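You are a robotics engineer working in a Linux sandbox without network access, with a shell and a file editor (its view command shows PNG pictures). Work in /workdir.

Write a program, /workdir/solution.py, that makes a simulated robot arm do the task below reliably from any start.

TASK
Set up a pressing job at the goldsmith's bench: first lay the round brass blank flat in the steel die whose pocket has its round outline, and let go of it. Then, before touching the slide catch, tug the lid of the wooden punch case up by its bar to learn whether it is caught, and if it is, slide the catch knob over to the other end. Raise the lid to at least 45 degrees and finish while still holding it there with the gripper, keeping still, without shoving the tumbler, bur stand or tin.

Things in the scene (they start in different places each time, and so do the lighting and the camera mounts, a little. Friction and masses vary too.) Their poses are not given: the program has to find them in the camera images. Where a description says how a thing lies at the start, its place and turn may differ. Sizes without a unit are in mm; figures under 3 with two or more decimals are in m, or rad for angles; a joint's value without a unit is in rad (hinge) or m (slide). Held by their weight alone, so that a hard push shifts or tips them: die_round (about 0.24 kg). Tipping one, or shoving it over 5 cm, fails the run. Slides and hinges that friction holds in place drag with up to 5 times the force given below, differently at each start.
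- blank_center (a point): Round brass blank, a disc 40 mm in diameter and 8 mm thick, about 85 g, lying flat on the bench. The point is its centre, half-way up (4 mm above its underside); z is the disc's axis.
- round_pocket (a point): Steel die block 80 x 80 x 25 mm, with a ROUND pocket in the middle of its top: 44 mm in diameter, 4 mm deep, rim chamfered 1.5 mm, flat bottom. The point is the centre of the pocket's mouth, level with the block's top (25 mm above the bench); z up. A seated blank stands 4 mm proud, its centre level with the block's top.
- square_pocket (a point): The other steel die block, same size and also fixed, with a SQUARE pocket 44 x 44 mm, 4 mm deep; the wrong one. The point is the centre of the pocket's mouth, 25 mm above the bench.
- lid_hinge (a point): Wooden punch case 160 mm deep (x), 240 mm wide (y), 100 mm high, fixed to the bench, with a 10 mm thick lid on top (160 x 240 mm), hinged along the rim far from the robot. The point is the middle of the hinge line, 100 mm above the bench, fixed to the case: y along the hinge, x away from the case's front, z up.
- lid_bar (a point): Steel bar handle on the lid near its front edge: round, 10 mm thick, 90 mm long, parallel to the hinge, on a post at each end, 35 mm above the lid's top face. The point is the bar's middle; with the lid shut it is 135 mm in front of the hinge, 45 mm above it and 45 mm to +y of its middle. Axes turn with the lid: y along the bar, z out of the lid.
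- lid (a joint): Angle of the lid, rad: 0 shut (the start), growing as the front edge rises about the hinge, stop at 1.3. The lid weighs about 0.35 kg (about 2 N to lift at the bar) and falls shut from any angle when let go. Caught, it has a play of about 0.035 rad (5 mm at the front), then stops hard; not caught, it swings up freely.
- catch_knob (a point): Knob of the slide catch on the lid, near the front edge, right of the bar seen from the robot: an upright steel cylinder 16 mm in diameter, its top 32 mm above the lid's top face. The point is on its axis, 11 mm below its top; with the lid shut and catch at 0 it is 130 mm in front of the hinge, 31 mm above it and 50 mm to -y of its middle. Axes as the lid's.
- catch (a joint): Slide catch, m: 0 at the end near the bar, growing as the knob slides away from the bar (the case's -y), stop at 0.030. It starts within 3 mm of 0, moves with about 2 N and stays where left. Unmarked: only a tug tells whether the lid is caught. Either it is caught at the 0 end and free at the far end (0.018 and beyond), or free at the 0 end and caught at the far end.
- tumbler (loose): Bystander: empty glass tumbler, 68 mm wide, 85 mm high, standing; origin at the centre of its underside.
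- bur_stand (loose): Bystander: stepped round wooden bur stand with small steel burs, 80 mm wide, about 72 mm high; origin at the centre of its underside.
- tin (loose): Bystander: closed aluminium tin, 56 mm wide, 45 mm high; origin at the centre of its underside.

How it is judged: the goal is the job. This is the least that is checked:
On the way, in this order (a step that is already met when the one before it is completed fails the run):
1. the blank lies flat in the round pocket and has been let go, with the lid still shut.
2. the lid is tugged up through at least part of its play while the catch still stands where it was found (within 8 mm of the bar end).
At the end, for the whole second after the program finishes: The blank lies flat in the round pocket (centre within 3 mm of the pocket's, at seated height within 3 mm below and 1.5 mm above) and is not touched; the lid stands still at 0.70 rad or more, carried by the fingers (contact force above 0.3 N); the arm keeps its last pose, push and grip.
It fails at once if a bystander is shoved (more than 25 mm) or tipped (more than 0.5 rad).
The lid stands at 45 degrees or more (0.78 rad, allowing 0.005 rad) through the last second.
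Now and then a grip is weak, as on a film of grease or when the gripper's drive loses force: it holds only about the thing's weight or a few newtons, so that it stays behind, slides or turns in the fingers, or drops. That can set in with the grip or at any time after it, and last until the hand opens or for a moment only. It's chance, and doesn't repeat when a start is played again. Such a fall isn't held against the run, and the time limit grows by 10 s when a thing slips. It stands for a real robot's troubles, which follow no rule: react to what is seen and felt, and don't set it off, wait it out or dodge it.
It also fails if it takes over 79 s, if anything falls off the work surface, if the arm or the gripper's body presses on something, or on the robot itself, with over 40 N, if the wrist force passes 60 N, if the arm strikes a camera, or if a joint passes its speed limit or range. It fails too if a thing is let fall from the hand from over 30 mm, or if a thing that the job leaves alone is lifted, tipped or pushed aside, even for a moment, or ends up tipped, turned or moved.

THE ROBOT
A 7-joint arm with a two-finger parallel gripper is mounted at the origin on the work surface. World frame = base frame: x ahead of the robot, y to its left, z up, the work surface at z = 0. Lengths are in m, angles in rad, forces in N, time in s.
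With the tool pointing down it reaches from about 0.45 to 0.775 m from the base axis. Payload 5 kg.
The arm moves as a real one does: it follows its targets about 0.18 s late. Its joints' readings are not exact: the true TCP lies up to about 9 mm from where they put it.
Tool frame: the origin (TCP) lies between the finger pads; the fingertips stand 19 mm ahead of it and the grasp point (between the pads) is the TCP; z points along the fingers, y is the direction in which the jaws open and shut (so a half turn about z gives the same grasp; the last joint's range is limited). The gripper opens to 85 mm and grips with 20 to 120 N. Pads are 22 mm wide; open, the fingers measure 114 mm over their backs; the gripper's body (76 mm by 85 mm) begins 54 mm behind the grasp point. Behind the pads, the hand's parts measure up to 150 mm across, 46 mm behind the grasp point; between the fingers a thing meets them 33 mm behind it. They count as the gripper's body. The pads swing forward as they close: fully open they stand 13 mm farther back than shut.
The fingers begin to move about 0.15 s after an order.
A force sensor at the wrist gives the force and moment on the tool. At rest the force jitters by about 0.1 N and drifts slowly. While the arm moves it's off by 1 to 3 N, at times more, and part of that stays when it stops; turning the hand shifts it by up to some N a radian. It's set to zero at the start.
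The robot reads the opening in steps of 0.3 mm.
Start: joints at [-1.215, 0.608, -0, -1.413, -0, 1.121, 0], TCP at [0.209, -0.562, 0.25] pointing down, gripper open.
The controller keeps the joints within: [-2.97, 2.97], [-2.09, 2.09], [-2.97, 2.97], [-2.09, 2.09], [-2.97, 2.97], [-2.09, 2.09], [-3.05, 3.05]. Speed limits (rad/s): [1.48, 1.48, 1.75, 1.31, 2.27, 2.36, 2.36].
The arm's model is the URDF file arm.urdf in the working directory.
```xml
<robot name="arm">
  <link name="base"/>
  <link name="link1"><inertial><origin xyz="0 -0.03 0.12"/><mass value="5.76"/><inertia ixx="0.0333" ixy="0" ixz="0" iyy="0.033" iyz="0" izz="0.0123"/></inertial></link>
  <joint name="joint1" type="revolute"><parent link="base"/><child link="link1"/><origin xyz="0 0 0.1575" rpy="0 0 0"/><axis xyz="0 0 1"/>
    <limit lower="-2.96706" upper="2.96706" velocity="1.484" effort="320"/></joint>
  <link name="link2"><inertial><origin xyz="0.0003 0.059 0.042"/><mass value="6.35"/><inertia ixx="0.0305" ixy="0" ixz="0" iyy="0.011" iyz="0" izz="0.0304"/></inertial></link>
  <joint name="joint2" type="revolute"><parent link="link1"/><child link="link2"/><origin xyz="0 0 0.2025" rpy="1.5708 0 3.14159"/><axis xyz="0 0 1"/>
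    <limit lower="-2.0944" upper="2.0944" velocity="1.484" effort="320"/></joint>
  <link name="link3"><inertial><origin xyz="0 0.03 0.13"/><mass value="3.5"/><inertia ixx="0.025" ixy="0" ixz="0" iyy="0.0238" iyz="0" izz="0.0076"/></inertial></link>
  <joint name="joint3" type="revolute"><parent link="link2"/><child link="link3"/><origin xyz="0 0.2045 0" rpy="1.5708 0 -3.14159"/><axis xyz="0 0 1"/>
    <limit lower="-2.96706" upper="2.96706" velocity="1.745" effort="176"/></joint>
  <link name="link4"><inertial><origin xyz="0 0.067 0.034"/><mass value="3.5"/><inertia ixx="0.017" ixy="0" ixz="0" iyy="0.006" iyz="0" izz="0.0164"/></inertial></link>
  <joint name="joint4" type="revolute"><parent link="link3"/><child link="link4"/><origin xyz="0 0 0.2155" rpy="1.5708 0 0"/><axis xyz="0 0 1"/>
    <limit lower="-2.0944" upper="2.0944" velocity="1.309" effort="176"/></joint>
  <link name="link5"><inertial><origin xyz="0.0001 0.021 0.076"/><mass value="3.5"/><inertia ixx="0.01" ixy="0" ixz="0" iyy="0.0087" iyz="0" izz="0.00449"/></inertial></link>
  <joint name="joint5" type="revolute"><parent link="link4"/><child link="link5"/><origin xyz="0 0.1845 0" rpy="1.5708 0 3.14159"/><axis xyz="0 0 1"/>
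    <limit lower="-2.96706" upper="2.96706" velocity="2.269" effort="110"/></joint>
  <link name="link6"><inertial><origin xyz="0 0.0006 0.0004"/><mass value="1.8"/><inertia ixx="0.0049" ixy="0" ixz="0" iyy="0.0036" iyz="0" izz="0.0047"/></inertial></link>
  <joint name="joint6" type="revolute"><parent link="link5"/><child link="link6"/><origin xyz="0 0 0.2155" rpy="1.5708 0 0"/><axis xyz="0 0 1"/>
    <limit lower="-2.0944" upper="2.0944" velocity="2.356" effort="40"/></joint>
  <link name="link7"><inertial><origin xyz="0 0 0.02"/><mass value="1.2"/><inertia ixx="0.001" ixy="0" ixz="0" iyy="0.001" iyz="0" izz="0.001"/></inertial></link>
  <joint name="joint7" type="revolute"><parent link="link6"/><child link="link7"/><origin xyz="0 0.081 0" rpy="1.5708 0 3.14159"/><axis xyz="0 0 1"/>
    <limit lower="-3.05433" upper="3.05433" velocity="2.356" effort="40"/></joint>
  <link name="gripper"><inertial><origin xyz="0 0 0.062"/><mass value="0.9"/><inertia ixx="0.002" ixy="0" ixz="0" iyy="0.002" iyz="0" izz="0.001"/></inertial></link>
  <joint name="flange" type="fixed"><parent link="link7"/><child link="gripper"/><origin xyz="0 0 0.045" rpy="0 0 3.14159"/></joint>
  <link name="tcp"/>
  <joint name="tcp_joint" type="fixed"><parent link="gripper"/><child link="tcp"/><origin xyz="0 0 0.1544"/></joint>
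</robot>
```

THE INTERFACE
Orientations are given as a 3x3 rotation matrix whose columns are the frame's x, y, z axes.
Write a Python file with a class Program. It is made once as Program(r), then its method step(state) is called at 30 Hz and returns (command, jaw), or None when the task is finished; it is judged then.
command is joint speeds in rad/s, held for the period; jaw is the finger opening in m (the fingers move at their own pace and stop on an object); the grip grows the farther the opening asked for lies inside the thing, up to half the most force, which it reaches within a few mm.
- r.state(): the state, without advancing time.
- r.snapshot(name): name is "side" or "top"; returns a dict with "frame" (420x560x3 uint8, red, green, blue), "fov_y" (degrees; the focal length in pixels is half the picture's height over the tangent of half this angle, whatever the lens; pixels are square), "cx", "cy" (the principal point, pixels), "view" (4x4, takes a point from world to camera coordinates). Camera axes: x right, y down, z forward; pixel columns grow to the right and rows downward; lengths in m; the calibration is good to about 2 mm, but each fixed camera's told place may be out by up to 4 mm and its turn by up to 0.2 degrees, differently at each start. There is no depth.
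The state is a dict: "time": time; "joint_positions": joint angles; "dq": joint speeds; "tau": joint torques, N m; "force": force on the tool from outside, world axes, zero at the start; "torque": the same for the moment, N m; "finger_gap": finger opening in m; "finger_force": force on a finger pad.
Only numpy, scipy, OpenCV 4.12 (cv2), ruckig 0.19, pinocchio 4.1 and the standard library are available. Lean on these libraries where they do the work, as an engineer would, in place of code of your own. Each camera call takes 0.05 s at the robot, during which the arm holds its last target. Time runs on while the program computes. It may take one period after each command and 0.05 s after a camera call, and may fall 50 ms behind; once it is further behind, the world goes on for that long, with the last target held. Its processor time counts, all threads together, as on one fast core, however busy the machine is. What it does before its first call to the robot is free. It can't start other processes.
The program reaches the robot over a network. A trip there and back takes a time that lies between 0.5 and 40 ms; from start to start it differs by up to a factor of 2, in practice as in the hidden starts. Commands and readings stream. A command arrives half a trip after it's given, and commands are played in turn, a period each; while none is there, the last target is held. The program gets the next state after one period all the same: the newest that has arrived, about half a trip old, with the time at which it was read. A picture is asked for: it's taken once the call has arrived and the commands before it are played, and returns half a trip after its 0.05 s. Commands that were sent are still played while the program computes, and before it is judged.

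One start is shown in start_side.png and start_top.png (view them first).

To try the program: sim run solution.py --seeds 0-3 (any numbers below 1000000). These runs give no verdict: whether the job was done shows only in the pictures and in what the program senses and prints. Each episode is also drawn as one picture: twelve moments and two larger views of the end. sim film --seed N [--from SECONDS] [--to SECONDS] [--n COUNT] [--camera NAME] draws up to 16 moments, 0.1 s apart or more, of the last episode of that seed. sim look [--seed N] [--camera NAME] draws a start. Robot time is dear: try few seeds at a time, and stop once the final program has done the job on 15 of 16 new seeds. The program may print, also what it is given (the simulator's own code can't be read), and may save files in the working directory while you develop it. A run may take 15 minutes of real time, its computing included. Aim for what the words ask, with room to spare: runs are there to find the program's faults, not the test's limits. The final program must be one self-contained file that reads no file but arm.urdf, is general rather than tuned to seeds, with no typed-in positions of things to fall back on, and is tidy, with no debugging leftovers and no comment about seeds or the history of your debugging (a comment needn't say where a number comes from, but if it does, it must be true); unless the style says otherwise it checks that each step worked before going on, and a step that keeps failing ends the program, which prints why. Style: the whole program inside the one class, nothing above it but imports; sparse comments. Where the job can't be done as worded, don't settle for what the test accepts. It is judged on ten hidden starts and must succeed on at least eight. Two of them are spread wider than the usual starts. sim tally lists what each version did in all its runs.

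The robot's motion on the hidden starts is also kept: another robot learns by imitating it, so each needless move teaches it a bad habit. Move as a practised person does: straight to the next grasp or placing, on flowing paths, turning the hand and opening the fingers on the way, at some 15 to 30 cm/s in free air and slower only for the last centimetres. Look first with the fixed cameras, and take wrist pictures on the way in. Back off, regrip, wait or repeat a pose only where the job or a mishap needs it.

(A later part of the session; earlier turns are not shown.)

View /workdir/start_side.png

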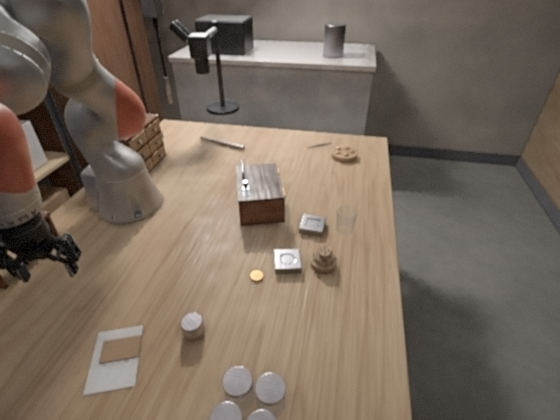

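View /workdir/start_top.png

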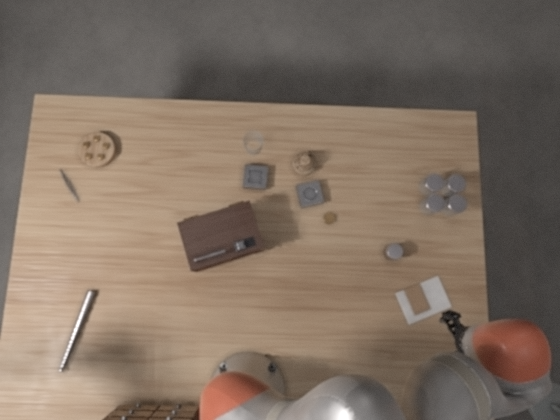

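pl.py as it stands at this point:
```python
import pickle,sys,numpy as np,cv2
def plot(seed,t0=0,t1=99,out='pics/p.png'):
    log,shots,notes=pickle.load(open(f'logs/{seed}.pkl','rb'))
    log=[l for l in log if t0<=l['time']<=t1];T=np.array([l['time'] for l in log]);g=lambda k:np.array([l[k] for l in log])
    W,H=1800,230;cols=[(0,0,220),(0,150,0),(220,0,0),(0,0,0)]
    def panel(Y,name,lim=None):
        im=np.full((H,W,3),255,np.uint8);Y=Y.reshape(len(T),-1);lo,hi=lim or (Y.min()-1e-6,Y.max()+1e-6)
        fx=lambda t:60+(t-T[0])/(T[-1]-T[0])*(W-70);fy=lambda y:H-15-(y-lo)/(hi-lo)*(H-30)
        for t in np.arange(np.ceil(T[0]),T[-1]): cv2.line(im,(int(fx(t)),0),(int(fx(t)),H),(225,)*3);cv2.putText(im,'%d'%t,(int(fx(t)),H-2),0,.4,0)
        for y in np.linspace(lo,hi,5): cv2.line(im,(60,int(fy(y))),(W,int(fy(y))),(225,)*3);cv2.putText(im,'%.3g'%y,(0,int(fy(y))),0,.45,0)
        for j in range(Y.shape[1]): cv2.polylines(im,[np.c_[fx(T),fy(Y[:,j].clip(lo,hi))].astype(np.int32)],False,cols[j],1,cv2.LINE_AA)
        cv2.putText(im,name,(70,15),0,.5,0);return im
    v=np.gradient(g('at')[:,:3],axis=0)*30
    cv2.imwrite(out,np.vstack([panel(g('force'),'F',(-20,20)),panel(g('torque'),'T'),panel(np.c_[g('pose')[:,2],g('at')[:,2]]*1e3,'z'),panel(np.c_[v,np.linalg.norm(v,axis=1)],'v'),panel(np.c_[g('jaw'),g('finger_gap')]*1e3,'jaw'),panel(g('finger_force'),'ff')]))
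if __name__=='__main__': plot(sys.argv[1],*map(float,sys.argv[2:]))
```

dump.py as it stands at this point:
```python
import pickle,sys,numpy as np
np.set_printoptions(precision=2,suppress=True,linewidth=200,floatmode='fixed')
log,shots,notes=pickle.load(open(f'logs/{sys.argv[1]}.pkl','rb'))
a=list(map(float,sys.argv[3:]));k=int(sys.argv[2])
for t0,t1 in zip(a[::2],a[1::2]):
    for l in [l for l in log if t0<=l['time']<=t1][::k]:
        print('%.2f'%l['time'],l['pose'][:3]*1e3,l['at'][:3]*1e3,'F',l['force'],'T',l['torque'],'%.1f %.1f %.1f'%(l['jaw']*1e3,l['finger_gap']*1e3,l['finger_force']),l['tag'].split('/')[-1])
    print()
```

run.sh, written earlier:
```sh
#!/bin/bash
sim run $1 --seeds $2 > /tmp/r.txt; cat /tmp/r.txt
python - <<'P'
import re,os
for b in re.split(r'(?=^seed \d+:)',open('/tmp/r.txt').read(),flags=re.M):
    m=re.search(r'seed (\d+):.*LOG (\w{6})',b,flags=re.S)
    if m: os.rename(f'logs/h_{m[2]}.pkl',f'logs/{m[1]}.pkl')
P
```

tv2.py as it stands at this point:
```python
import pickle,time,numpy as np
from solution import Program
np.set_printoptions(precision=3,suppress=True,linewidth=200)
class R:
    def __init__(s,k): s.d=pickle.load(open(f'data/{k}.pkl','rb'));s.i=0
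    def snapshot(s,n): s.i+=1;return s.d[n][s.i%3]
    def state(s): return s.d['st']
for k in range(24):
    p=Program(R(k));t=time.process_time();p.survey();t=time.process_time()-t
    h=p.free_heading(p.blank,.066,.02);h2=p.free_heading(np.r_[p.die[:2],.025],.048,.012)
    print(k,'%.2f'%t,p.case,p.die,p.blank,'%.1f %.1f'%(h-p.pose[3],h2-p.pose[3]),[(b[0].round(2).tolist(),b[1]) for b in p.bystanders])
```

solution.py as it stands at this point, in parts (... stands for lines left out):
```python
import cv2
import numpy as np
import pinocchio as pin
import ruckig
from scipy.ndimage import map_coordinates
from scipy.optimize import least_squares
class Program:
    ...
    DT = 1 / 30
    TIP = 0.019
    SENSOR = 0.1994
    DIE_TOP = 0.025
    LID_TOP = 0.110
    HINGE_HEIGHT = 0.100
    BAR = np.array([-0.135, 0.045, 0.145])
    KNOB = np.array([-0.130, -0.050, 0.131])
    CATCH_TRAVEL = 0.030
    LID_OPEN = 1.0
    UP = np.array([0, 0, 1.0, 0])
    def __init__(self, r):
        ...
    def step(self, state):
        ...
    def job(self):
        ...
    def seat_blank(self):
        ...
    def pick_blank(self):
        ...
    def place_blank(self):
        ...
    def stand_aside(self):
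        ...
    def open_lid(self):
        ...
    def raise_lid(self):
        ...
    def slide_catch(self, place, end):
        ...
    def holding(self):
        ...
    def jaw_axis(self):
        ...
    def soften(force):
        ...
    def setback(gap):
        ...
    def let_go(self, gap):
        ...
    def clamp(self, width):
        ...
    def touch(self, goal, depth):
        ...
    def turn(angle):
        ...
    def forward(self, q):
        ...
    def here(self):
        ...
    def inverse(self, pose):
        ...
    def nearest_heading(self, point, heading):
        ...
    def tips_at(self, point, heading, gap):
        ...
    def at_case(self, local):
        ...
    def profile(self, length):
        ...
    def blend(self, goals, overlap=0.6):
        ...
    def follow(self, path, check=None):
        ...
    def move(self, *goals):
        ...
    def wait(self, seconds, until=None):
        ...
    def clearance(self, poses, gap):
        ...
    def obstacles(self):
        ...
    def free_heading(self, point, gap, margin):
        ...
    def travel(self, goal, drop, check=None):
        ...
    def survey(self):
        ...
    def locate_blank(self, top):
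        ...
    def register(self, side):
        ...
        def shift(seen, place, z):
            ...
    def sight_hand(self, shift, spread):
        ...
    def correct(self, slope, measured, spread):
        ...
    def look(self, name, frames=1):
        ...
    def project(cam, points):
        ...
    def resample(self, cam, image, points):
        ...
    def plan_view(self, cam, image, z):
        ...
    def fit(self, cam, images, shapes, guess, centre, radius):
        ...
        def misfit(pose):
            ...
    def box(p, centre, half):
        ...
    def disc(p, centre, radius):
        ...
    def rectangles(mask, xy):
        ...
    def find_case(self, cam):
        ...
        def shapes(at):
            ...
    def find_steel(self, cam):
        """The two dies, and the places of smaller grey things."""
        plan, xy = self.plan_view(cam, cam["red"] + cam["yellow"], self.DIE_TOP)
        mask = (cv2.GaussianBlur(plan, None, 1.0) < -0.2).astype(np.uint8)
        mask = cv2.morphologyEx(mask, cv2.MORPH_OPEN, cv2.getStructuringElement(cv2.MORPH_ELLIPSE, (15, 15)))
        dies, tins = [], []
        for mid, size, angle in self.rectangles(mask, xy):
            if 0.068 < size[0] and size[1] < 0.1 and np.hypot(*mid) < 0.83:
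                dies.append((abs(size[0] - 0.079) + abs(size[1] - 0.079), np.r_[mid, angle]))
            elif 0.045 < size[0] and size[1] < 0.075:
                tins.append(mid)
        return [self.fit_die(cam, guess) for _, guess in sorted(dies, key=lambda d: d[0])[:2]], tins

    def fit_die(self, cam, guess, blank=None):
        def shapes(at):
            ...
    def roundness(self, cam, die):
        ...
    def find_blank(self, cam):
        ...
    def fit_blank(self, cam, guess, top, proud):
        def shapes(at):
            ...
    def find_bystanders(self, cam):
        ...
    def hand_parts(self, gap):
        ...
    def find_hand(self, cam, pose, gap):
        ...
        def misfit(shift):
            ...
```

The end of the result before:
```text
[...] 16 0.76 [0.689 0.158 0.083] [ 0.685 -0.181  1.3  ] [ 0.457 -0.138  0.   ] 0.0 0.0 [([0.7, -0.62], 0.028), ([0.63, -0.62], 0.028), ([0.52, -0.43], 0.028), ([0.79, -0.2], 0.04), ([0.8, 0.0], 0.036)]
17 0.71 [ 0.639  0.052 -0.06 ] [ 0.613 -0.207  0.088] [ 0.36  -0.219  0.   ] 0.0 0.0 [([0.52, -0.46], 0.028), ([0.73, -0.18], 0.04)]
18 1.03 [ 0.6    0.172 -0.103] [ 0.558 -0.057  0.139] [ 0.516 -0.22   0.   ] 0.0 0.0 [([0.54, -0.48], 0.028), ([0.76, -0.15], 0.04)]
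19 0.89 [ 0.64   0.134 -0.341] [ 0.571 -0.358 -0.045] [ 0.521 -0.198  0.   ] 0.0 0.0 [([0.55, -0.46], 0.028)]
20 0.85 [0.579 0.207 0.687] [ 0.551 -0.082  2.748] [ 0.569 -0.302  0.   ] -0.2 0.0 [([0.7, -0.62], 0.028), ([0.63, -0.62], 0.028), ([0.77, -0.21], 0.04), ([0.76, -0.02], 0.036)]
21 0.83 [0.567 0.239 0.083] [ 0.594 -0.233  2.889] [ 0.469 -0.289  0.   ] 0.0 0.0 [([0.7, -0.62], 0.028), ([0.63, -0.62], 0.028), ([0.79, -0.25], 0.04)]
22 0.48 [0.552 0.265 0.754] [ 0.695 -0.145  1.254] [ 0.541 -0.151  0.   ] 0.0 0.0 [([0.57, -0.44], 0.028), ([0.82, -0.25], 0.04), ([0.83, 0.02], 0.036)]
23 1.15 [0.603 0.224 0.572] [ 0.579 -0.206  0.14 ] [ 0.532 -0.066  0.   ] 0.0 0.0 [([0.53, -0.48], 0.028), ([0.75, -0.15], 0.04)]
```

```bash
cd /workdir; cat > t3.py <<'E'
exec(open('tv2.py').read().split('for k in')[0])
import cv2,cProfile
for k in (0,1,3,6,7,11,2,4):
    p=Program(R(k));cam=p.look('top',2)
    plan, xy = p.plan_view(cam, cam["red"] + cam["yellow"], p.DIE_TOP)
    mask = (cv2.GaussianBlur(plan, None, 1.0) < -0.2).astype(np.uint8)
    mask = cv2.morphologyEx(mask, cv2.MORPH_OPEN, cv2.getStructuringElement(cv2.MORPH_ELLIPSE, (15, 15)))
    print(k,np.median(cam['red'][100:300,100:400]+cam['yellow'][100:300,100:400]),[(m.round(2).tolist(),np.round(np.array(s)*1e3).tolist()) for m,s,a in p.rectangles(mask,xy)])
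p=Program(R(0));cProfile.run('p.survey()',sort='cumtime')
E
OMP_NUM_THREADS=1 python t3.py | head -40; uptime
```

```text
0 0.3473091 [([0.7, -0.62], [60.0, 62.0]), ([0.64, -0.62], [62.0, 62.0]), ([0.53, -0.14], [77.0, 78.0]), ([0.5, -0.44], [45.0, 48.0]), ([0.5, -0.31], [79.0, 80.0]), ([0.31, -0.62], [68.0, 127.0])]
1 0.332314 [([0.7, -0.61], [57.0, 57.0]), ([0.69, -0.11], [81.0, 81.0]), ([0.63, -0.61], [57.0, 65.0]), ([0.55, -0.38], [40.0, 43.0]), ([0.51, 0.25], [35.0, 35.0]), ([0.5, -0.18], [79.0, 79.0]), ([0.31, -0.61], [63.0, 111.0])]
3 0.32834196 [([0.7, -0.62], [55.0, 58.0]), ([0.63, -0.62], [55.0, 58.0]), ([0.63, -0.27], [73.0, 76.0]), ([0.61, -0.1], [72.0, 76.0]), ([0.49, -0.4], [42.0, 45.0]), ([0.32, -0.62], [66.0, 110.0])]
6 0.33111763 [([0.7, -0.62], [55.0, 58.0]), ([0.65, -0.01], [76.0, 77.0]), ([0.63, -0.62], [58.0, 58.0]), ([0.58, -0.2], [75.0, 76.0]), ([0.49, -0.42], [42.0, 48.0]), ([0.32, -0.62], [53.0, 98.0])]
7 0.35010338 [([0.67, -0.62], [62.0, 130.0]), ([0.62, -0.02], [75.0, 79.0]), ([0.6, -0.35], [75.0, 77.0]), ([0.56, -0.49], [45.0, 50.0]), ([0.31, -0.62], [69.0, 122.0])]
11 0.35790396 [([0.7, -0.62], [58.0, 60.0]), ([0.63, -0.62], [60.0, 60.0]), ([0.59, -0.31], [77.0, 77.0]), ([0.55, -0.48], [43.0, 45.0]), ([0.54, -0.04], [75.0, 80.0]), ([0.31, -0.62], [64.0, 104.0])]
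2 0.34671545 [([0.67, -0.62], [62.0, 130.0]), ([0.61, -0.01], [76.0, 78.0]), ([0.59, -0.49], [45.0, 47.0]), ([0.52, -0.39], [75.0, 78.0]), ([0.32, -0.61], [68.0, 116.0])]
4 0.34501934 [([0.7, -0.62], [60.0, 60.0]), ([0.63, -0.62], [62.0, 62.0]), ([0.6, -0.04], [76.0, 80.0]), ([0.57, -0.17], [76.0, 78.0]), ([0.51, -0.44], [45.0, 48.0]), ([0.31, -0.61], [68.0, 113.0])]
#shifts [-1.286 -0.155] [-1.152  0.204] [-1.114 -0.431]
         23777 function calls (23681 primitive calls) in 0.344 seconds

   Ordered by: cumulative time

   ncalls  tottime  percall  cumtime  percall filename:lineno(function)
        1    0.000    0.000    0.344    0.344 {built-in method builtins.exec}
        1    0.000    0.000    0.343    0.343 <string>:1(<module>)
        1    0.002    0.002    0.343    0.343 solution.py:448(survey)
        8    0.005    0.001    0.163    0.020 solution.py:528(fit)
        8    0.000    0.000    0.152    0.019 _util.py:684(inner)
        8    0.001    0.000    0.152    0.019 least_squares.py:266(least_squares)
        8    0.000    0.000    0.122    0.015 least_squares.py:46(call_minpack)
        1    0.000    0.000    0.109    0.109 solution.py:460(locate_blank)
      157    0.001    0.000    0.109    0.001 _differentiable_functions.py:413(__call__)
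      157    0.001    0.000    0.107    0.001 least_squares.py:262(__call__)
      157    0.020    0.000    0.107    0.001 solution.py:539(misfit)
        8    0.007    0.001    0.103    0.013 {built-in method scipy.optimize._minpack._lmder}
        1    0.001    0.001    0.101    0.101 solution.py:564(find_case)
       42    0.003    0.000    0.101    0.002 _numdiff.py:278(approx_derivative)
        1    0.005    0.005    0.094    0.094 solution.py:618(find_blank)
       42    0.004    0.000    0.090    0.002 _numdiff.py:663(_dense_difference)
       50    0.000    0.000    0.088    0.002 _differentiable_functions.py:739(jac)
       50    0.000    0.000    0.085    0.002 _differentiable_functions.py:702(_update_jac)
       34    0.001    0.000    0.085    0.002 _differentiable_functions.py:438(__call__)
      115    0.001    0.000    0.084    0.001 _numdiff.py:871(__call__)
        3    0.000    0.000    0.083    0.028 solution.py:621(<genexpr>)
        2    0.082    0.041    0.082    0.041 {filter2D}
        5    0.002    0.000    0.058    0.012 solution.py:597(fit_die)
       28    0.001    0.000    0.051    0.002 solution.py:576(shapes)
        1    0.000    0.000    0.042    0.042 solution.py:472(register)
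      264    0.039    0.000    0.040    0.000 solution.py:549(box)
 06:18:40 up 20 min,  0 users,  load average: 0.45, 0.46, 0.56
Traceback (most recent call last):
  File "/workdir/t3.py", line 9, in <module>
    p=Program(R(0));cProfile.run('p.survey()',sort='cumtime')
                    ~~~~~~~~~~~~^^^^^^^^^^^^^^^^^^^^^^^^^^^^^
BrokenPipeError: [Errno 32] Broken pipe
```

```bash
cd /workdir; python - <<'E'
t=open('solution.py').read()
t=t.replace("""        mask = (cv2.GaussianBlur(plan, None, 1.0) < -0.2).astype(np.uint8)
        mask = cv2.morphologyEx(mask, cv2.MORPH_OPEN, cv2.getStructuringElement(cv2.MORPH_ELLIPSE, (15, 15)))""","""        mask = (cv2.GaussianBlur(plan, None, 1.0) < -0.16).astype(np.uint8)
        lid = np.array([(0, 0.12, 0), (0, -0.12, 0), (-0.16, -0.12, 0), (-0.16, 0.12, 0)]) @ self.turn(self.case[2]).T
        lid = lid[:, :2] + self.case[:2] - cam["eye"][:2]
        lid = cam["eye"][:2] + lid * (cam["eye"][2] - self.DIE_TOP) / (cam["eye"][2] - self.LID_TOP)
        cv2.fillConvexPoly(mask, np.int32((lid - xy[0, 0]) / 0.0025)[:, ::-1].copy(), 0)
        mask = cv2.morphologyEx(mask, cv2.MORPH_OPEN, cv2.getStructuringElement(cv2.MORPH_ELLIPSE, (13, 13)))""")
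t=t.replace("abs(size[0] - 0.079) + abs(size[1] - 0.079)","abs(size[0] - 0.08) + abs(size[1] - 0.08)").replace("elif 0.045 < size[0] and size[1] < 0.075","elif 0.036 < size[0] and size[1] < 0.07")
open('solution.py','w').write(t)
E
OMP_NUM_THREADS=1 python tv2.py | grep -v '^#' | cut -c1-8,70-; cat solution.py logger.py > dev.py; ./run.sh dev.py 0-2
```

```text
0 0.33 [  ] 0.0 0.0 [([0.5, -0.44], 0.028), ([0.73, -0.23], 0.04)]
1 0.41 [  ] 0.0 0.0 [([0.55, -0.38], 0.028)]
2 0.52 [  ] 0.0 0.0 [([0.59, -0.49], 0.028), ([0.73, -0.19], 0.04), ([0.82, 0.0], 0.036)]
3 0.30 [  ] -0.9 0.0 [([0.49, -0.4], 0.028), ([0.73, -0.2], 0.04)]
4 0.36 [0.   ] 0.0 0.0 [([0.51, -0.44], 0.028), ([0.72, -0.22], 0.04), ([0.76, 0.02], 0.036)]
5 0.63 [  ] 0.0 0.0 [([0.53, -0.46], 0.028), ([0.78, -0.25], 0.04)]
6 0.44 [  ] 0.0 0.0 [([0.49, -0.42], 0.028), ([0.81, 0.04], 0.036)]
7 0.42 [  ] 1.0 0.0 [([0.56, -0.48], 0.028), ([0.76, -0.19], 0.04), ([0.78, 0.03], 0.036)]
8 0.61 [  ] 0.0 0.0 [([0.47, -0.48], 0.028), ([0.78, -0.23], 0.04), ([0.78, -0.01], 0.036)]
9 0.69 [  ] 0.0 0.0 [([0.52, -0.5], 0.028), ([0.76, -0.16], 0.04), ([0.81, 0.02], 0.036)]
10 0.71    ] 0.0 0.0 [([0.5, -0.45], 0.028), ([0.74, -0.19], 0.04), ([0.8, 0.14], 0.036)]
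11 0.69  0.   ] 0.0 0.0 [([0.55, -0.48], 0.028), ([0.73, -0.21], 0.04), ([0.74, 0.05], 0.036)]
12 0.45  0.   ] 0.0 0.0 [([0.52, -0.44], 0.028), ([0.78, -0.13], 0.04)]
13 0.46    ] 0.0 0.0 [([0.52, -0.5], 0.028), ([0.79, -0.17], 0.04), ([0.81, 0.04], 0.036)]
14 0.40    ] 0.2 0.0 [([0.59, -0.47], 0.028), ([0.78, -0.19], 0.04)]
15 0.43  0.   ] 0.0 0.0 [([0.49, -0.46], 0.028)]
16 0.42    ] 0.0 0.0 [([0.52, -0.43], 0.028), ([0.79, -0.2], 0.04), ([0.8, 0.0], 0.036)]
17 0.34  0.   ] 0.0 0.0 [([0.52, -0.46], 0.028), ([0.73, -0.18], 0.04)]
18 0.57  0.   ] 0.0 0.0 [([0.54, -0.48], 0.028), ([0.76, -0.15], 0.04)]
19 0.44  0.   ] 0.0 0.0 [([0.55, -0.46], 0.028)]
20 0.67    ] -0.2 0.0 [([0.7, -0.4], 0.028), ([0.77, -0.21], 0.04), ([0.76, -0.02], 0.036)]
21 0.41    ] 0.0 0.0 [([0.51, -0.45], 0.028), ([0.79, -0.25], 0.04)]
22 0.48    ] 0.0 0.0 [([0.57, -0.44], 0.028), ([0.82, -0.25], 0.04), ([0.83, 0.02], 0.036)]
23 0.75    ] 0.0 0.0 [([0.53, -0.48], 0.028), ([0.75, -0.15], 0.04)]
seed 0: ran (21.27 s, 0.36 s of it while the program computed)
  peaks (forces smoothed over 0.04 s; joint_speed as a share of its limit): {'wrist_N': 28.61, 'joint_speed': 0.44}
  printed:
    #shifts [-1.30081061 -0.15549953] [-1.174868    0.21411538] [-1.06216817 -0.42089913]
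    #travel 0.065 0.6 [0.036 0.091 0.041 0.093 0.07  0.149 0.231]
    #hand [-1.3209647  -0.21044789]
    #pick [ 0.43792647 -0.0600389   0.        ] -2.785828722276297 [-1.8657165   4.0921288  -2.40822104]
    #travel 0.09 0.6 [0.007 0.082 0.025 0.093 0.061 0.23  0.12 ]
    #hand [-1.19181407 -0.09387886]
    #place [ 0.53075059 -0.13682782  3.1711922 ] -2.785828722276297 [ 1.12845508 -0.787371   -0.16075616] 0.038125 21.467075049877167
    #high 2.319105443223668 [32.86768465 53.77964814]
    #high 0.9985658796669572 [21.43721035  9.64786946]
    #travel 0.2 0.6 [-0.002  0.073  0.015  0.025  0.034  0.228  0.119]
    #verify [-1.69850399  1.93781445] True
    #clamp 0.01342 -1.0 0.009455 17.74921864271164 [ 3.77445865  1.02340299 -1.01460426]
    #open 0.9999920541788825 0.004435340217902749 [-3.00847083  2.13547624  1.0248972 ] 0.009455 18.92229527235031
    Done: the blank is seated and the lid is held open.
    LOG 6a02a1
seed 1: ran (22.09 s, 0.36 s of it while the program computed)
  peaks (forces smoothed over 0.04 s; joint_speed as a share of its limit): {'wrist_N': 29.51, 'joint_speed': 0.44}
  printed:
    #shifts [1.36394711 3.22691078] [1.99924964 3.3852583 ] [0.66779614 2.68536787]
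    #travel 0.065 0.6 [0.056 0.151 0.162 0.267 0.224 0.157]
    #hand [-0.96553876  0.58301458]
    #pick [ 0.44746806 -0.02543678  0.        ] -2.7857739790679674 [-15.00992725  16.11929737  -2.50764625]
    #travel 0.065 0.6 [0.007 0.084 0.162 0.267 0.224 0.146]
    #hand [-0.31353225  0.4074479 ]
    #place [ 0.49828115 -0.17900374  1.49298065] -2.7857739790679674 [ 4.51540836 -0.89916912 -0.32574078] 0.038125 20.995518565177917
    #high 3.4205643517266697 [ 0.35917822 22.31790763]
    #high 0.7089024151854875 [15.73729045  8.97147345]
    #travel 0.17 0.6 [-0.002  0.085  0.015  0.02   0.026  0.139]
    #verify [0.31484018 1.16166549] True
    #clamp 0.023485 -1.0 0.009455 17.484020590782166 [3.54193233 1.72782622 4.44880093]
    #open 0.9999653849313528 0.00461368623673403 [-3.3040673  -2.40650339  1.76288115] 0.009455 19.024979174137115
    Done: the blank is seated and the lid is held open.
    LOG bf82ba
seed 2: ran (35.29 s, 0.32 s of it while the program computed)
  peaks (forces smoothed over 0.04 s; joint_speed as a share of its limit): {'wrist_N': 30.3, 'joint_speed': 0.49}
  printed:
    #shifts [ 0.01261524 -0.00600967] [ 0.07156078 -0.00797395] [-0.24135751 -0.43439243]
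    #travel 0.065 0.6 [0.084 0.103 0.231 0.342 0.296 0.215 0.186 0.294]
    #hand [ 0.2556214  -0.08034477]
    #pick [ 0.44069911 -0.12728187  0.        ] -2.7857201272491885 [-0.54755654  3.14756979 -2.51788118]
    #travel 0.065 0.6 [0.007 0.172 0.133 0.249 0.195 0.317 0.131 0.1  ]
    #hand [-0.6499819  0.1016291]
    #place [ 0.61010575 -0.00570183  0.15008647] -2.7857201272491885 [-2.10076369 -0.83272745 -0.06467149] 0.038125 21.414920389652252
    #high 1.5229633765254171 [17.09457684  6.50749523]
    #high 1.5545672845986638 [21.65967882  5.64717313]
    #high 1.504947593205165 [17.08582317  7.88367243]
    #high 1.4380055994278398 [17.02055714  8.40439584]
    #high 1.4756339038771507 [24.09375252  8.65940234]
    #travel 0.13 0.6 [-0.002  0.292  0.015  0.028  0.02   0.409  0.134  0.108]
    #verify [-3.58840846  0.53084164] False
    The blank lies 4 mm from the pocket's centre; picking it up again.
    #shifts [-0.59643532  0.33956449] [ 0.09027328 -0.06040535] [-0.2937646  -0.25139217]
    #travel 0.17 0.6 [0.011 0.293 0.015 0.036 0.03  0.411 0.135 0.106]
    #hand [-0.64199852  0.17859722]
    #pick [ 0.60373153 -0.00560509  0.025     ] -2.7264411002528925 [-2.54740079  3.79181537 -3.75588573]
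    #travel 0.065 0.6 [-0.002  0.293  0.131  0.246  0.193  0.41   0.132  0.103]
    #hand [-0.57578091  0.01234292]
    #place [ 0.60731994 -0.00613593  0.14983287] -2.7264411002528925 [1.42942282 1.562542   0.19513303] 0.038125 18.20822238922119
    #high 4.1053648989689275 [19.69026634 13.26030194]
    #high 3.2072227236037976 [ -0.62798013 -10.05280891]
    #high 1.3589315067276952 [-1.63263505  1.69525296]
    #travel 0.13 0.6 [-0.002  0.294  0.015  0.027  0.021  0.411  0.134  0.104]
    #verify [-0.29087483  0.52647254] True
    #clamp 0.02013 -1.0 0.009455 12.846739590168 [3.61031171 1.11310776 1.6244805 ]
    #open 0.9998390027298767 0.004333560403663073 [-4.46281158  1.54403106  5.32159282] 0.00915 18.999087810516357
    Done: the blank is seated and the lid is held open.
    LOG 4e0b61
seed 0 drawn, picture: /workdir/pics/film_31_0.png
seed 1 drawn, picture: /workdir/pics/film_31_1.png
seed 2 drawn, picture: /workdir/pics/film_31_2.png
3 run
```

View /workdir/pics/film_31_0.png

```bash
cd /workdir; python pl.py 0; python dump.py 2 1 9.2 11.6 | awk 'NR%1==0' | cut -c1-150
```

View /workdir/pics/p.png

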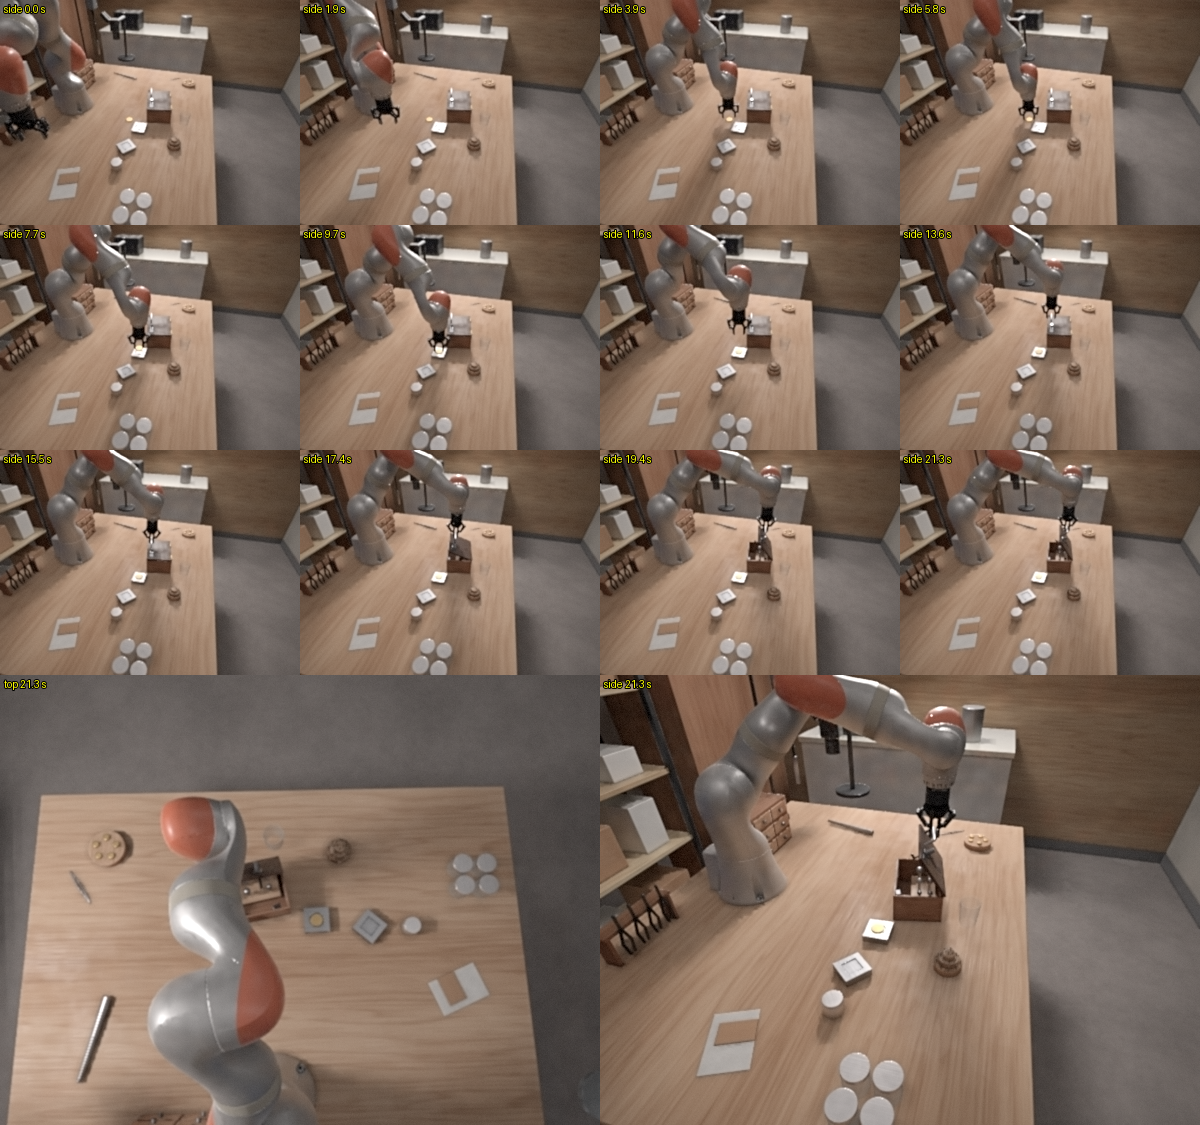

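```text
9.22 [612.75  -8.02  47.88] [612.71  -8.09  49.30] F [ 0.18 -0.22 -1.36] T [ 0.00 -0.01 -0.00] 37.8 38.1 21.4 touch
9.25 [612.75  -8.02  47.68] [612.69  -8.09  49.08] F [ 0.21 -0.21 -1.13] T [ 0.04 -0.02  0.02] 37.8 38.1 21.4 touch
9.28 [612.75  -8.02  47.48] [612.71  -8.07  48.90] F [ 0.21 -0.50 -1.13] T [0.00 0.00 0.01] 37.8 38.1 21.4 touch
9.32 [612.75  -8.02  47.28] [612.76  -8.04  48.75] F [-0.08 -0.38 -1.05] T [ 0.03 -0.01 -0.00] 37.8 38.1 21.4 touch
9.35 [612.75  -8.02  47.08] [612.73  -8.06  48.51] F [ 0.33 -0.11 -0.88] T [ 0.01 -0.01 -0.00] 37.8 38.1 21.4 touch
9.38 [612.75  -8.02  46.88] [612.76  -8.06  48.34] F [-0.19 -0.32 -0.78] T [ 0.00  0.00 -0.00] 37.8 38.1 21.4 touch
9.42 [612.75  -8.02  46.68] [612.73  -8.05  48.13] F [-0.24 -0.24 -0.92] T [ 0.01 -0.00  0.02] 37.8 38.1 21.4 touch
9.45 [612.75  -8.02  46.48] [612.73  -8.06  47.93] F [ 0.02 -0.15 -1.10] T [ 0.00 -0.01  0.01] 37.8 38.1 21.4 touch
9.48 [612.75  -8.02  46.28] [612.72  -8.08  47.73] F [-0.19 -0.12 -1.01] T [ 0.02 -0.02 -0.01] 37.8 38.1 21.4 touch
9.52 [612.75  -8.02  46.08] [612.74  -8.05  47.54] F [-0.21 -0.47 -0.86] T [ 0.01 -0.00  0.02] 37.8 38.1 21.4 touch
9.55 [612.75  -8.02  45.88] [612.73  -8.10  47.32] F [-0.03 -0.25 -0.97] T [ 0.02 -0.01  0.01] 37.8 38.1 21.4 touch
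9.58 [612.75  -8.02  45.68] [612.72  -8.04  47.12] F [ 0.09 -0.44 -0.94] T [ 0.02 -0.00  0.02] 37.8 38.1 21.4 touch
9.62 [612.75  -8.02  45.48] [612.74  -8.05  46.92] F [-0.17 -0.33 -0.99] T [ 0.02 -0.02  0.00] 37.8 38.1 21.4 touch
9.65 [612.75  -8.02  45.28] [612.73  -8.08  46.73] F [-0.00 -0.50 -0.02] T [ 0.02 -0.03  0.00] 37.8 38.1 21.9 touch
9.68 [612.75  -8.02  47.10] [612.79  -8.03  46.60] F [-1.69 -0.10  7.77] T [0.10 0.22 0.03] 37.8 38.1 26.4 touch
9.72 [612.75  -8.02  47.10] [612.84  -8.06  46.54] F [-3.28 -0.17 12.92] T [0.11 0.50 0.05] 37.8 38.1 29.3 touch
9.75 [612.75  -8.02  47.10] [612.82  -8.02  46.42] F [-4.92 -0.19 17.53] T [0.18 0.73 0.06] 37.8 38.1 32.1 touch
9.78 [612.75  -8.02  47.10] [612.88  -8.03  46.40] F [-6.15 -0.14 20.75] T [0.21 0.91 0.06] 37.8 38.1 34.2 touch
9.82 [612.73  -8.03  47.10] [612.82  -8.03  46.44] F [-5.68 -0.22 15.13] T [0.13 0.83 0.04] 37.8 38.1 31.1 touch
9.85 [612.57  -8.09  47.10] [612.86  -8.06  46.58] F [-2.65 -0.31  7.69] T [0.05 0.39 0.04] 37.8 38.1 26.4 touch
9.88 [612.18  -8.23  47.10] [612.83  -8.04  46.67] F [-1.28 -0.12  2.68] T [0.03 0.20 0.00] 37.8 38.1 23.6 touch
9.92 [611.67  -8.43  47.10] [612.81  -8.07  46.72] F [-0.33 -0.50 -0.20] T [-0.01  0.01  0.01] 37.8 38.1 21.9 touch
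9.95 [611.18  -8.62  47.10] [612.79  -8.08  46.80] F [-0.07 -0.13 -1.08] T [ 0.01  0.00 -0.01] 37.8 38.1 21.4 touch
9.98 [610.83  -8.75  47.10] [612.72  -8.08  46.84] F [-0.11 -0.18 -0.86] T [ 0.02 -0.02 -0.01] 37.8 38.1 21.4 touch
10.02 [610.71  -8.79  47.10] [612.64  -8.12  46.91] F [ 0.03 -0.14 -0.84] T [ 0.01 -0.04  0.01] 37.8 38.1 21.4 touch
10.05 [610.70  -8.80  47.10] [612.47  -8.19  46.93] F [ 0.19 -0.19 -0.58] T [ 0.00 -0.03  0.00] 37.8 38.1 21.4 touch
10.08 [610.70  -8.80  46.90] [612.21  -8.29  46.97] F [ 0.14 -0.14 -0.83] T [ 0.02 -0.02  0.02] 37.8 38.1 21.4 touch
10.12 [610.70  -8.80  46.70] [611.92  -8.38  47.02] F [ 0.18 -0.44 -1.27] T [ 0.02 -0.01 -0.01] 37.8 38.1 21.4 touch
10.15 [610.70  -8.80  46.50] [611.62  -8.50  47.00] F [-0.03 -0.29 -1.24] T [ 0.01 -0.02 -0.00] 37.8 38.1 21.4 touch
10.18 [610.70  -8.80  46.30] [611.39  -8.59  47.04] F [-0.27 -0.61 -1.08] T [ 0.01 -0.01  0.02] 37.8 38.1 21.4 touch
10.22 [610.70  -8.80  46.10] [611.16  -8.66  47.01] F [ 0.02 -0.30 -1.03] T [0.03 0.00 0.02] 37.8 38.1 21.4 touch
10.25 [610.70  -8.80  45.90] [611.02  -8.74  46.97] F [ 0.04 -0.61 -1.12] T [ 0.00 -0.02 -0.00] 37.8 38.1 21.4 touch
10.28 [610.70  -8.80  45.70] [610.93  -8.75  46.87] F [ 0.11 -0.22 -1.00] T [0.00 0.01 0.01] 37.8 38.1 21.4 touch
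10.32 [610.70  -8.80  45.50] [610.87  -8.79  46.76] F [ 0.23 -0.27 -1.44] T [ 0.02 -0.01 -0.01] 37.8 38.1 21.4 touch
10.35 [610.70  -8.80  47.13] [610.83  -8.80  46.63] F [0.19 0.15 2.18] T [ 0.12 -0.14  0.04] 37.8 38.1 23.3 touch
10.38 [610.70  -8.80  47.13] [610.91  -8.77  46.58] F [-0.93  0.49  6.41] T [0.16 0.05 0.01] 37.8 38.1 25.6 touch
10.42 [610.70  -8.80  47.13] [610.89  -8.77  46.47] F [-1.98  0.29 10.27] T [0.20 0.18 0.03] 37.8 38.1 27.8 touch
10.45 [610.70  -8.80  47.13] [610.93  -8.79  46.43] F [-2.62  0.29 13.04] T [0.23 0.29 0.03] 37.8 38.1 29.7 touch
10.48 [610.67  -8.81  47.13] [610.88  -8.82  46.49] F [-2.28  0.11  9.31] T [0.18 0.28 0.05] 37.8 38.1 27.5 touch
10.52 [610.51  -8.85  47.13] [610.83  -8.77  46.58] F [-0.96  0.21  3.73] T [0.14 0.13 0.01] 37.8 38.1 24.2 touch
10.55 [610.11  -8.95  47.13] [610.83  -8.79  46.70] F [0.18 0.22 0.02] T [ 0.09 -0.06  0.01] 37.8 38.1 22.0 touch
10.58 [609.58  -9.09  47.13] [610.77  -8.83  46.73] F [ 0.29 -0.56 -1.20] T [ 0.01 -0.02  0.01] 37.8 38.1 21.4 touch
10.62 [609.07  -9.22  47.13] [610.72  -8.78  46.83] F [ 0.10 -0.33 -1.09] T [ 0.01 -0.02  0.02] 37.8 38.1 21.4 touch
10.65 [608.71  -9.32  47.13] [610.67  -8.83  46.90] F [ 0.33 -0.21 -1.18] T [ 0.02 -0.01  0.01] 37.8 38.1 21.4 touch
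10.68 [608.58  -9.35  47.13] [610.59  -8.84  46.93] F [ 0.31 -0.06 -1.33] T [ 0.01 -0.03  0.02] 37.8 38.1 21.4 touch
10.72 [608.57  -9.35  47.13] [610.38  -8.91  46.95] F [ 0.55  0.22 -1.13] T [ 0.01 -0.01  0.00] 37.8 38.1 21.4 touch
10.75 [608.57  -9.35  46.93] [610.12  -8.94  46.99] F [ 0.48 -0.01 -1.28] T [ 0.01 -0.02  0.00] 37.8 38.1 21.4 touch
10.78 [608.57  -9.35  46.73] [609.84  -9.05  47.04] F [ 1.10 -0.33 -1.10] T [-0.01 -0.19  0.01] 37.8 38.1 21.4 touch
10.82 [608.57  -9.35  46.53] [609.60  -9.16  47.10] F [ 0.83 -0.65 -1.01] T [-0.03 -0.14  0.01] 37.8 38.1 21.4 touch
10.85 [608.57  -9.35  46.33] [609.32  -9.24  47.08] F [ 0.59 -0.64 -1.02] T [-0.00 -0.14 -0.00] 37.8 38.1 21.4 touch
10.88 [608.57  -9.35  46.13] [609.13  -9.27  47.09] F [ 0.29 -0.67 -1.01] T [-0.01 -0.15  0.00] 37.8 38.1 21.4 touch
10.92 [608.57  -9.35  45.93] [609.00  -9.29  47.03] F [ 0.61 -0.59 -0.73] T [-0.01 -0.14  0.01] 37.8 38.1 21.4 touch
10.95 [608.57  -9.35  45.73] [608.86  -9.33  46.93] F [ 0.76 -0.66 -0.82] T [-0.03 -0.14  0.01] 37.8 38.1 21.4 touch
10.98 [608.57  -9.35  45.53] [608.82  -9.35  46.85] F [ 0.84 -0.46 -1.00] T [-0.01 -0.14  0.02] 37.8 38.1 21.4 touch
11.02 [608.57  -9.35  45.33] [608.75  -9.38  46.68] F [ 0.57 -0.55 -0.18] T [ 0.01 -0.19  0.00] 37.8 38.1 21.9 touch
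11.05 [608.57  -9.35  47.08] [608.78  -9.39  46.58] F [ 0.30 -0.27  4.13] T [ 0.07 -0.11  0.01] 37.8 38.1 24.2 touch
11.08 [608.57  -9.35  47.08] [608.77  -9.38  46.47] F [-0.73 -0.38  7.85] T [ 0.11 -0.00  0.02] 37.8 38.1 26.3 touch
11.12 [608.57  -9.35  47.08] [608.83  -9.40  46.38] F [-1.89 -0.11 11.33] T [0.16 0.13 0.03] 37.8 38.1 28.4 touch
11.15 [608.57  -9.35  47.08] [608.87  -9.36  46.33] F [-2.35 -0.19 13.75] T [0.18 0.23 0.03] 37.8 38.1 30.1 touch
11.18 [608.55  -9.36  47.08] [608.82  -9.38  46.40] F [-1.98 -0.30 10.81] T [0.14 0.24 0.01] 37.8 38.1 28.2 touch
11.22 [608.39  -9.44  47.08] [608.72  -9.34  46.49] F [-1.18 -0.02  5.66] T [0.08 0.13 0.02] 37.8 38.1 25.1 touch
11.25 [608.02  -9.61  47.08] [608.74  -9.45  46.62] F [-0.05 -0.12  1.14] T [ 0.05 -0.08  0.02] 37.8 38.1 22.7 touch
11.28 [607.52  -9.84  47.08] [608.68  -9.41  46.71] F [ 0.75 -0.09 -0.65] T [ 0.01 -0.17  0.01] 37.8 38.1 21.5 touch
11.32 [607.04 -10.06  47.08] [608.63  -9.42  46.75] F [ 0.60 -0.33 -0.94] T [-0.02 -0.14 -0.00] 37.8 38.1 21.4 touch
11.35 [606.70 -10.22  47.08] [608.61  -9.42  46.85] F [ 0.76 -0.44 -1.09] T [-0.01 -0.14  0.01] 37.8 38.1 21.4 touch
11.38 [606.58 -10.27  47.08] [608.53  -9.45  46.89] F [ 0.89 -0.53 -1.21] T [ 0.02 -0.14  0.01] 37.8 38.1 21.4 touch
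11.42 [606.57 -10.28  47.08] [608.34  -9.55  46.93] F [ 1.10 -0.03 -0.85] T [ 0.04 -0.15  0.01] 37.8 38.1 21.4 touch
11.45 [606.57 -10.28  46.88] [608.13  -9.66  47.02] F [ 0.71 -0.20 -1.00] T [ 0.06 -0.13 -0.00] 37.8 38.1 21.4 touch
11.48 [606.57 -10.28  46.68] [607.83  -9.75  47.03] F [ 0.63 -0.07 -0.98] T [ 0.07 -0.11  0.01] 37.8 38.1 21.4 touch
11.52 [606.57 -10.28  46.48] [607.54  -9.89  47.05] F [ 0.75 -0.25 -1.34] T [ 0.05 -0.12  0.01] 37.8 38.1 21.4 touch
11.55 [606.57 -10.28  46.28] [607.30 -10.00  47.05] F [ 0.59 -0.12 -0.96] T [ 0.04 -0.13  0.01] 37.8 38.1 21.4 touch
11.58 [606.57 -10.28  46.08] [607.11 -10.08  47.04] F [ 0.78 -0.22 -1.39] T [ 0.04 -0.13  0.01] 37.8 38.1 21.4 touch
```

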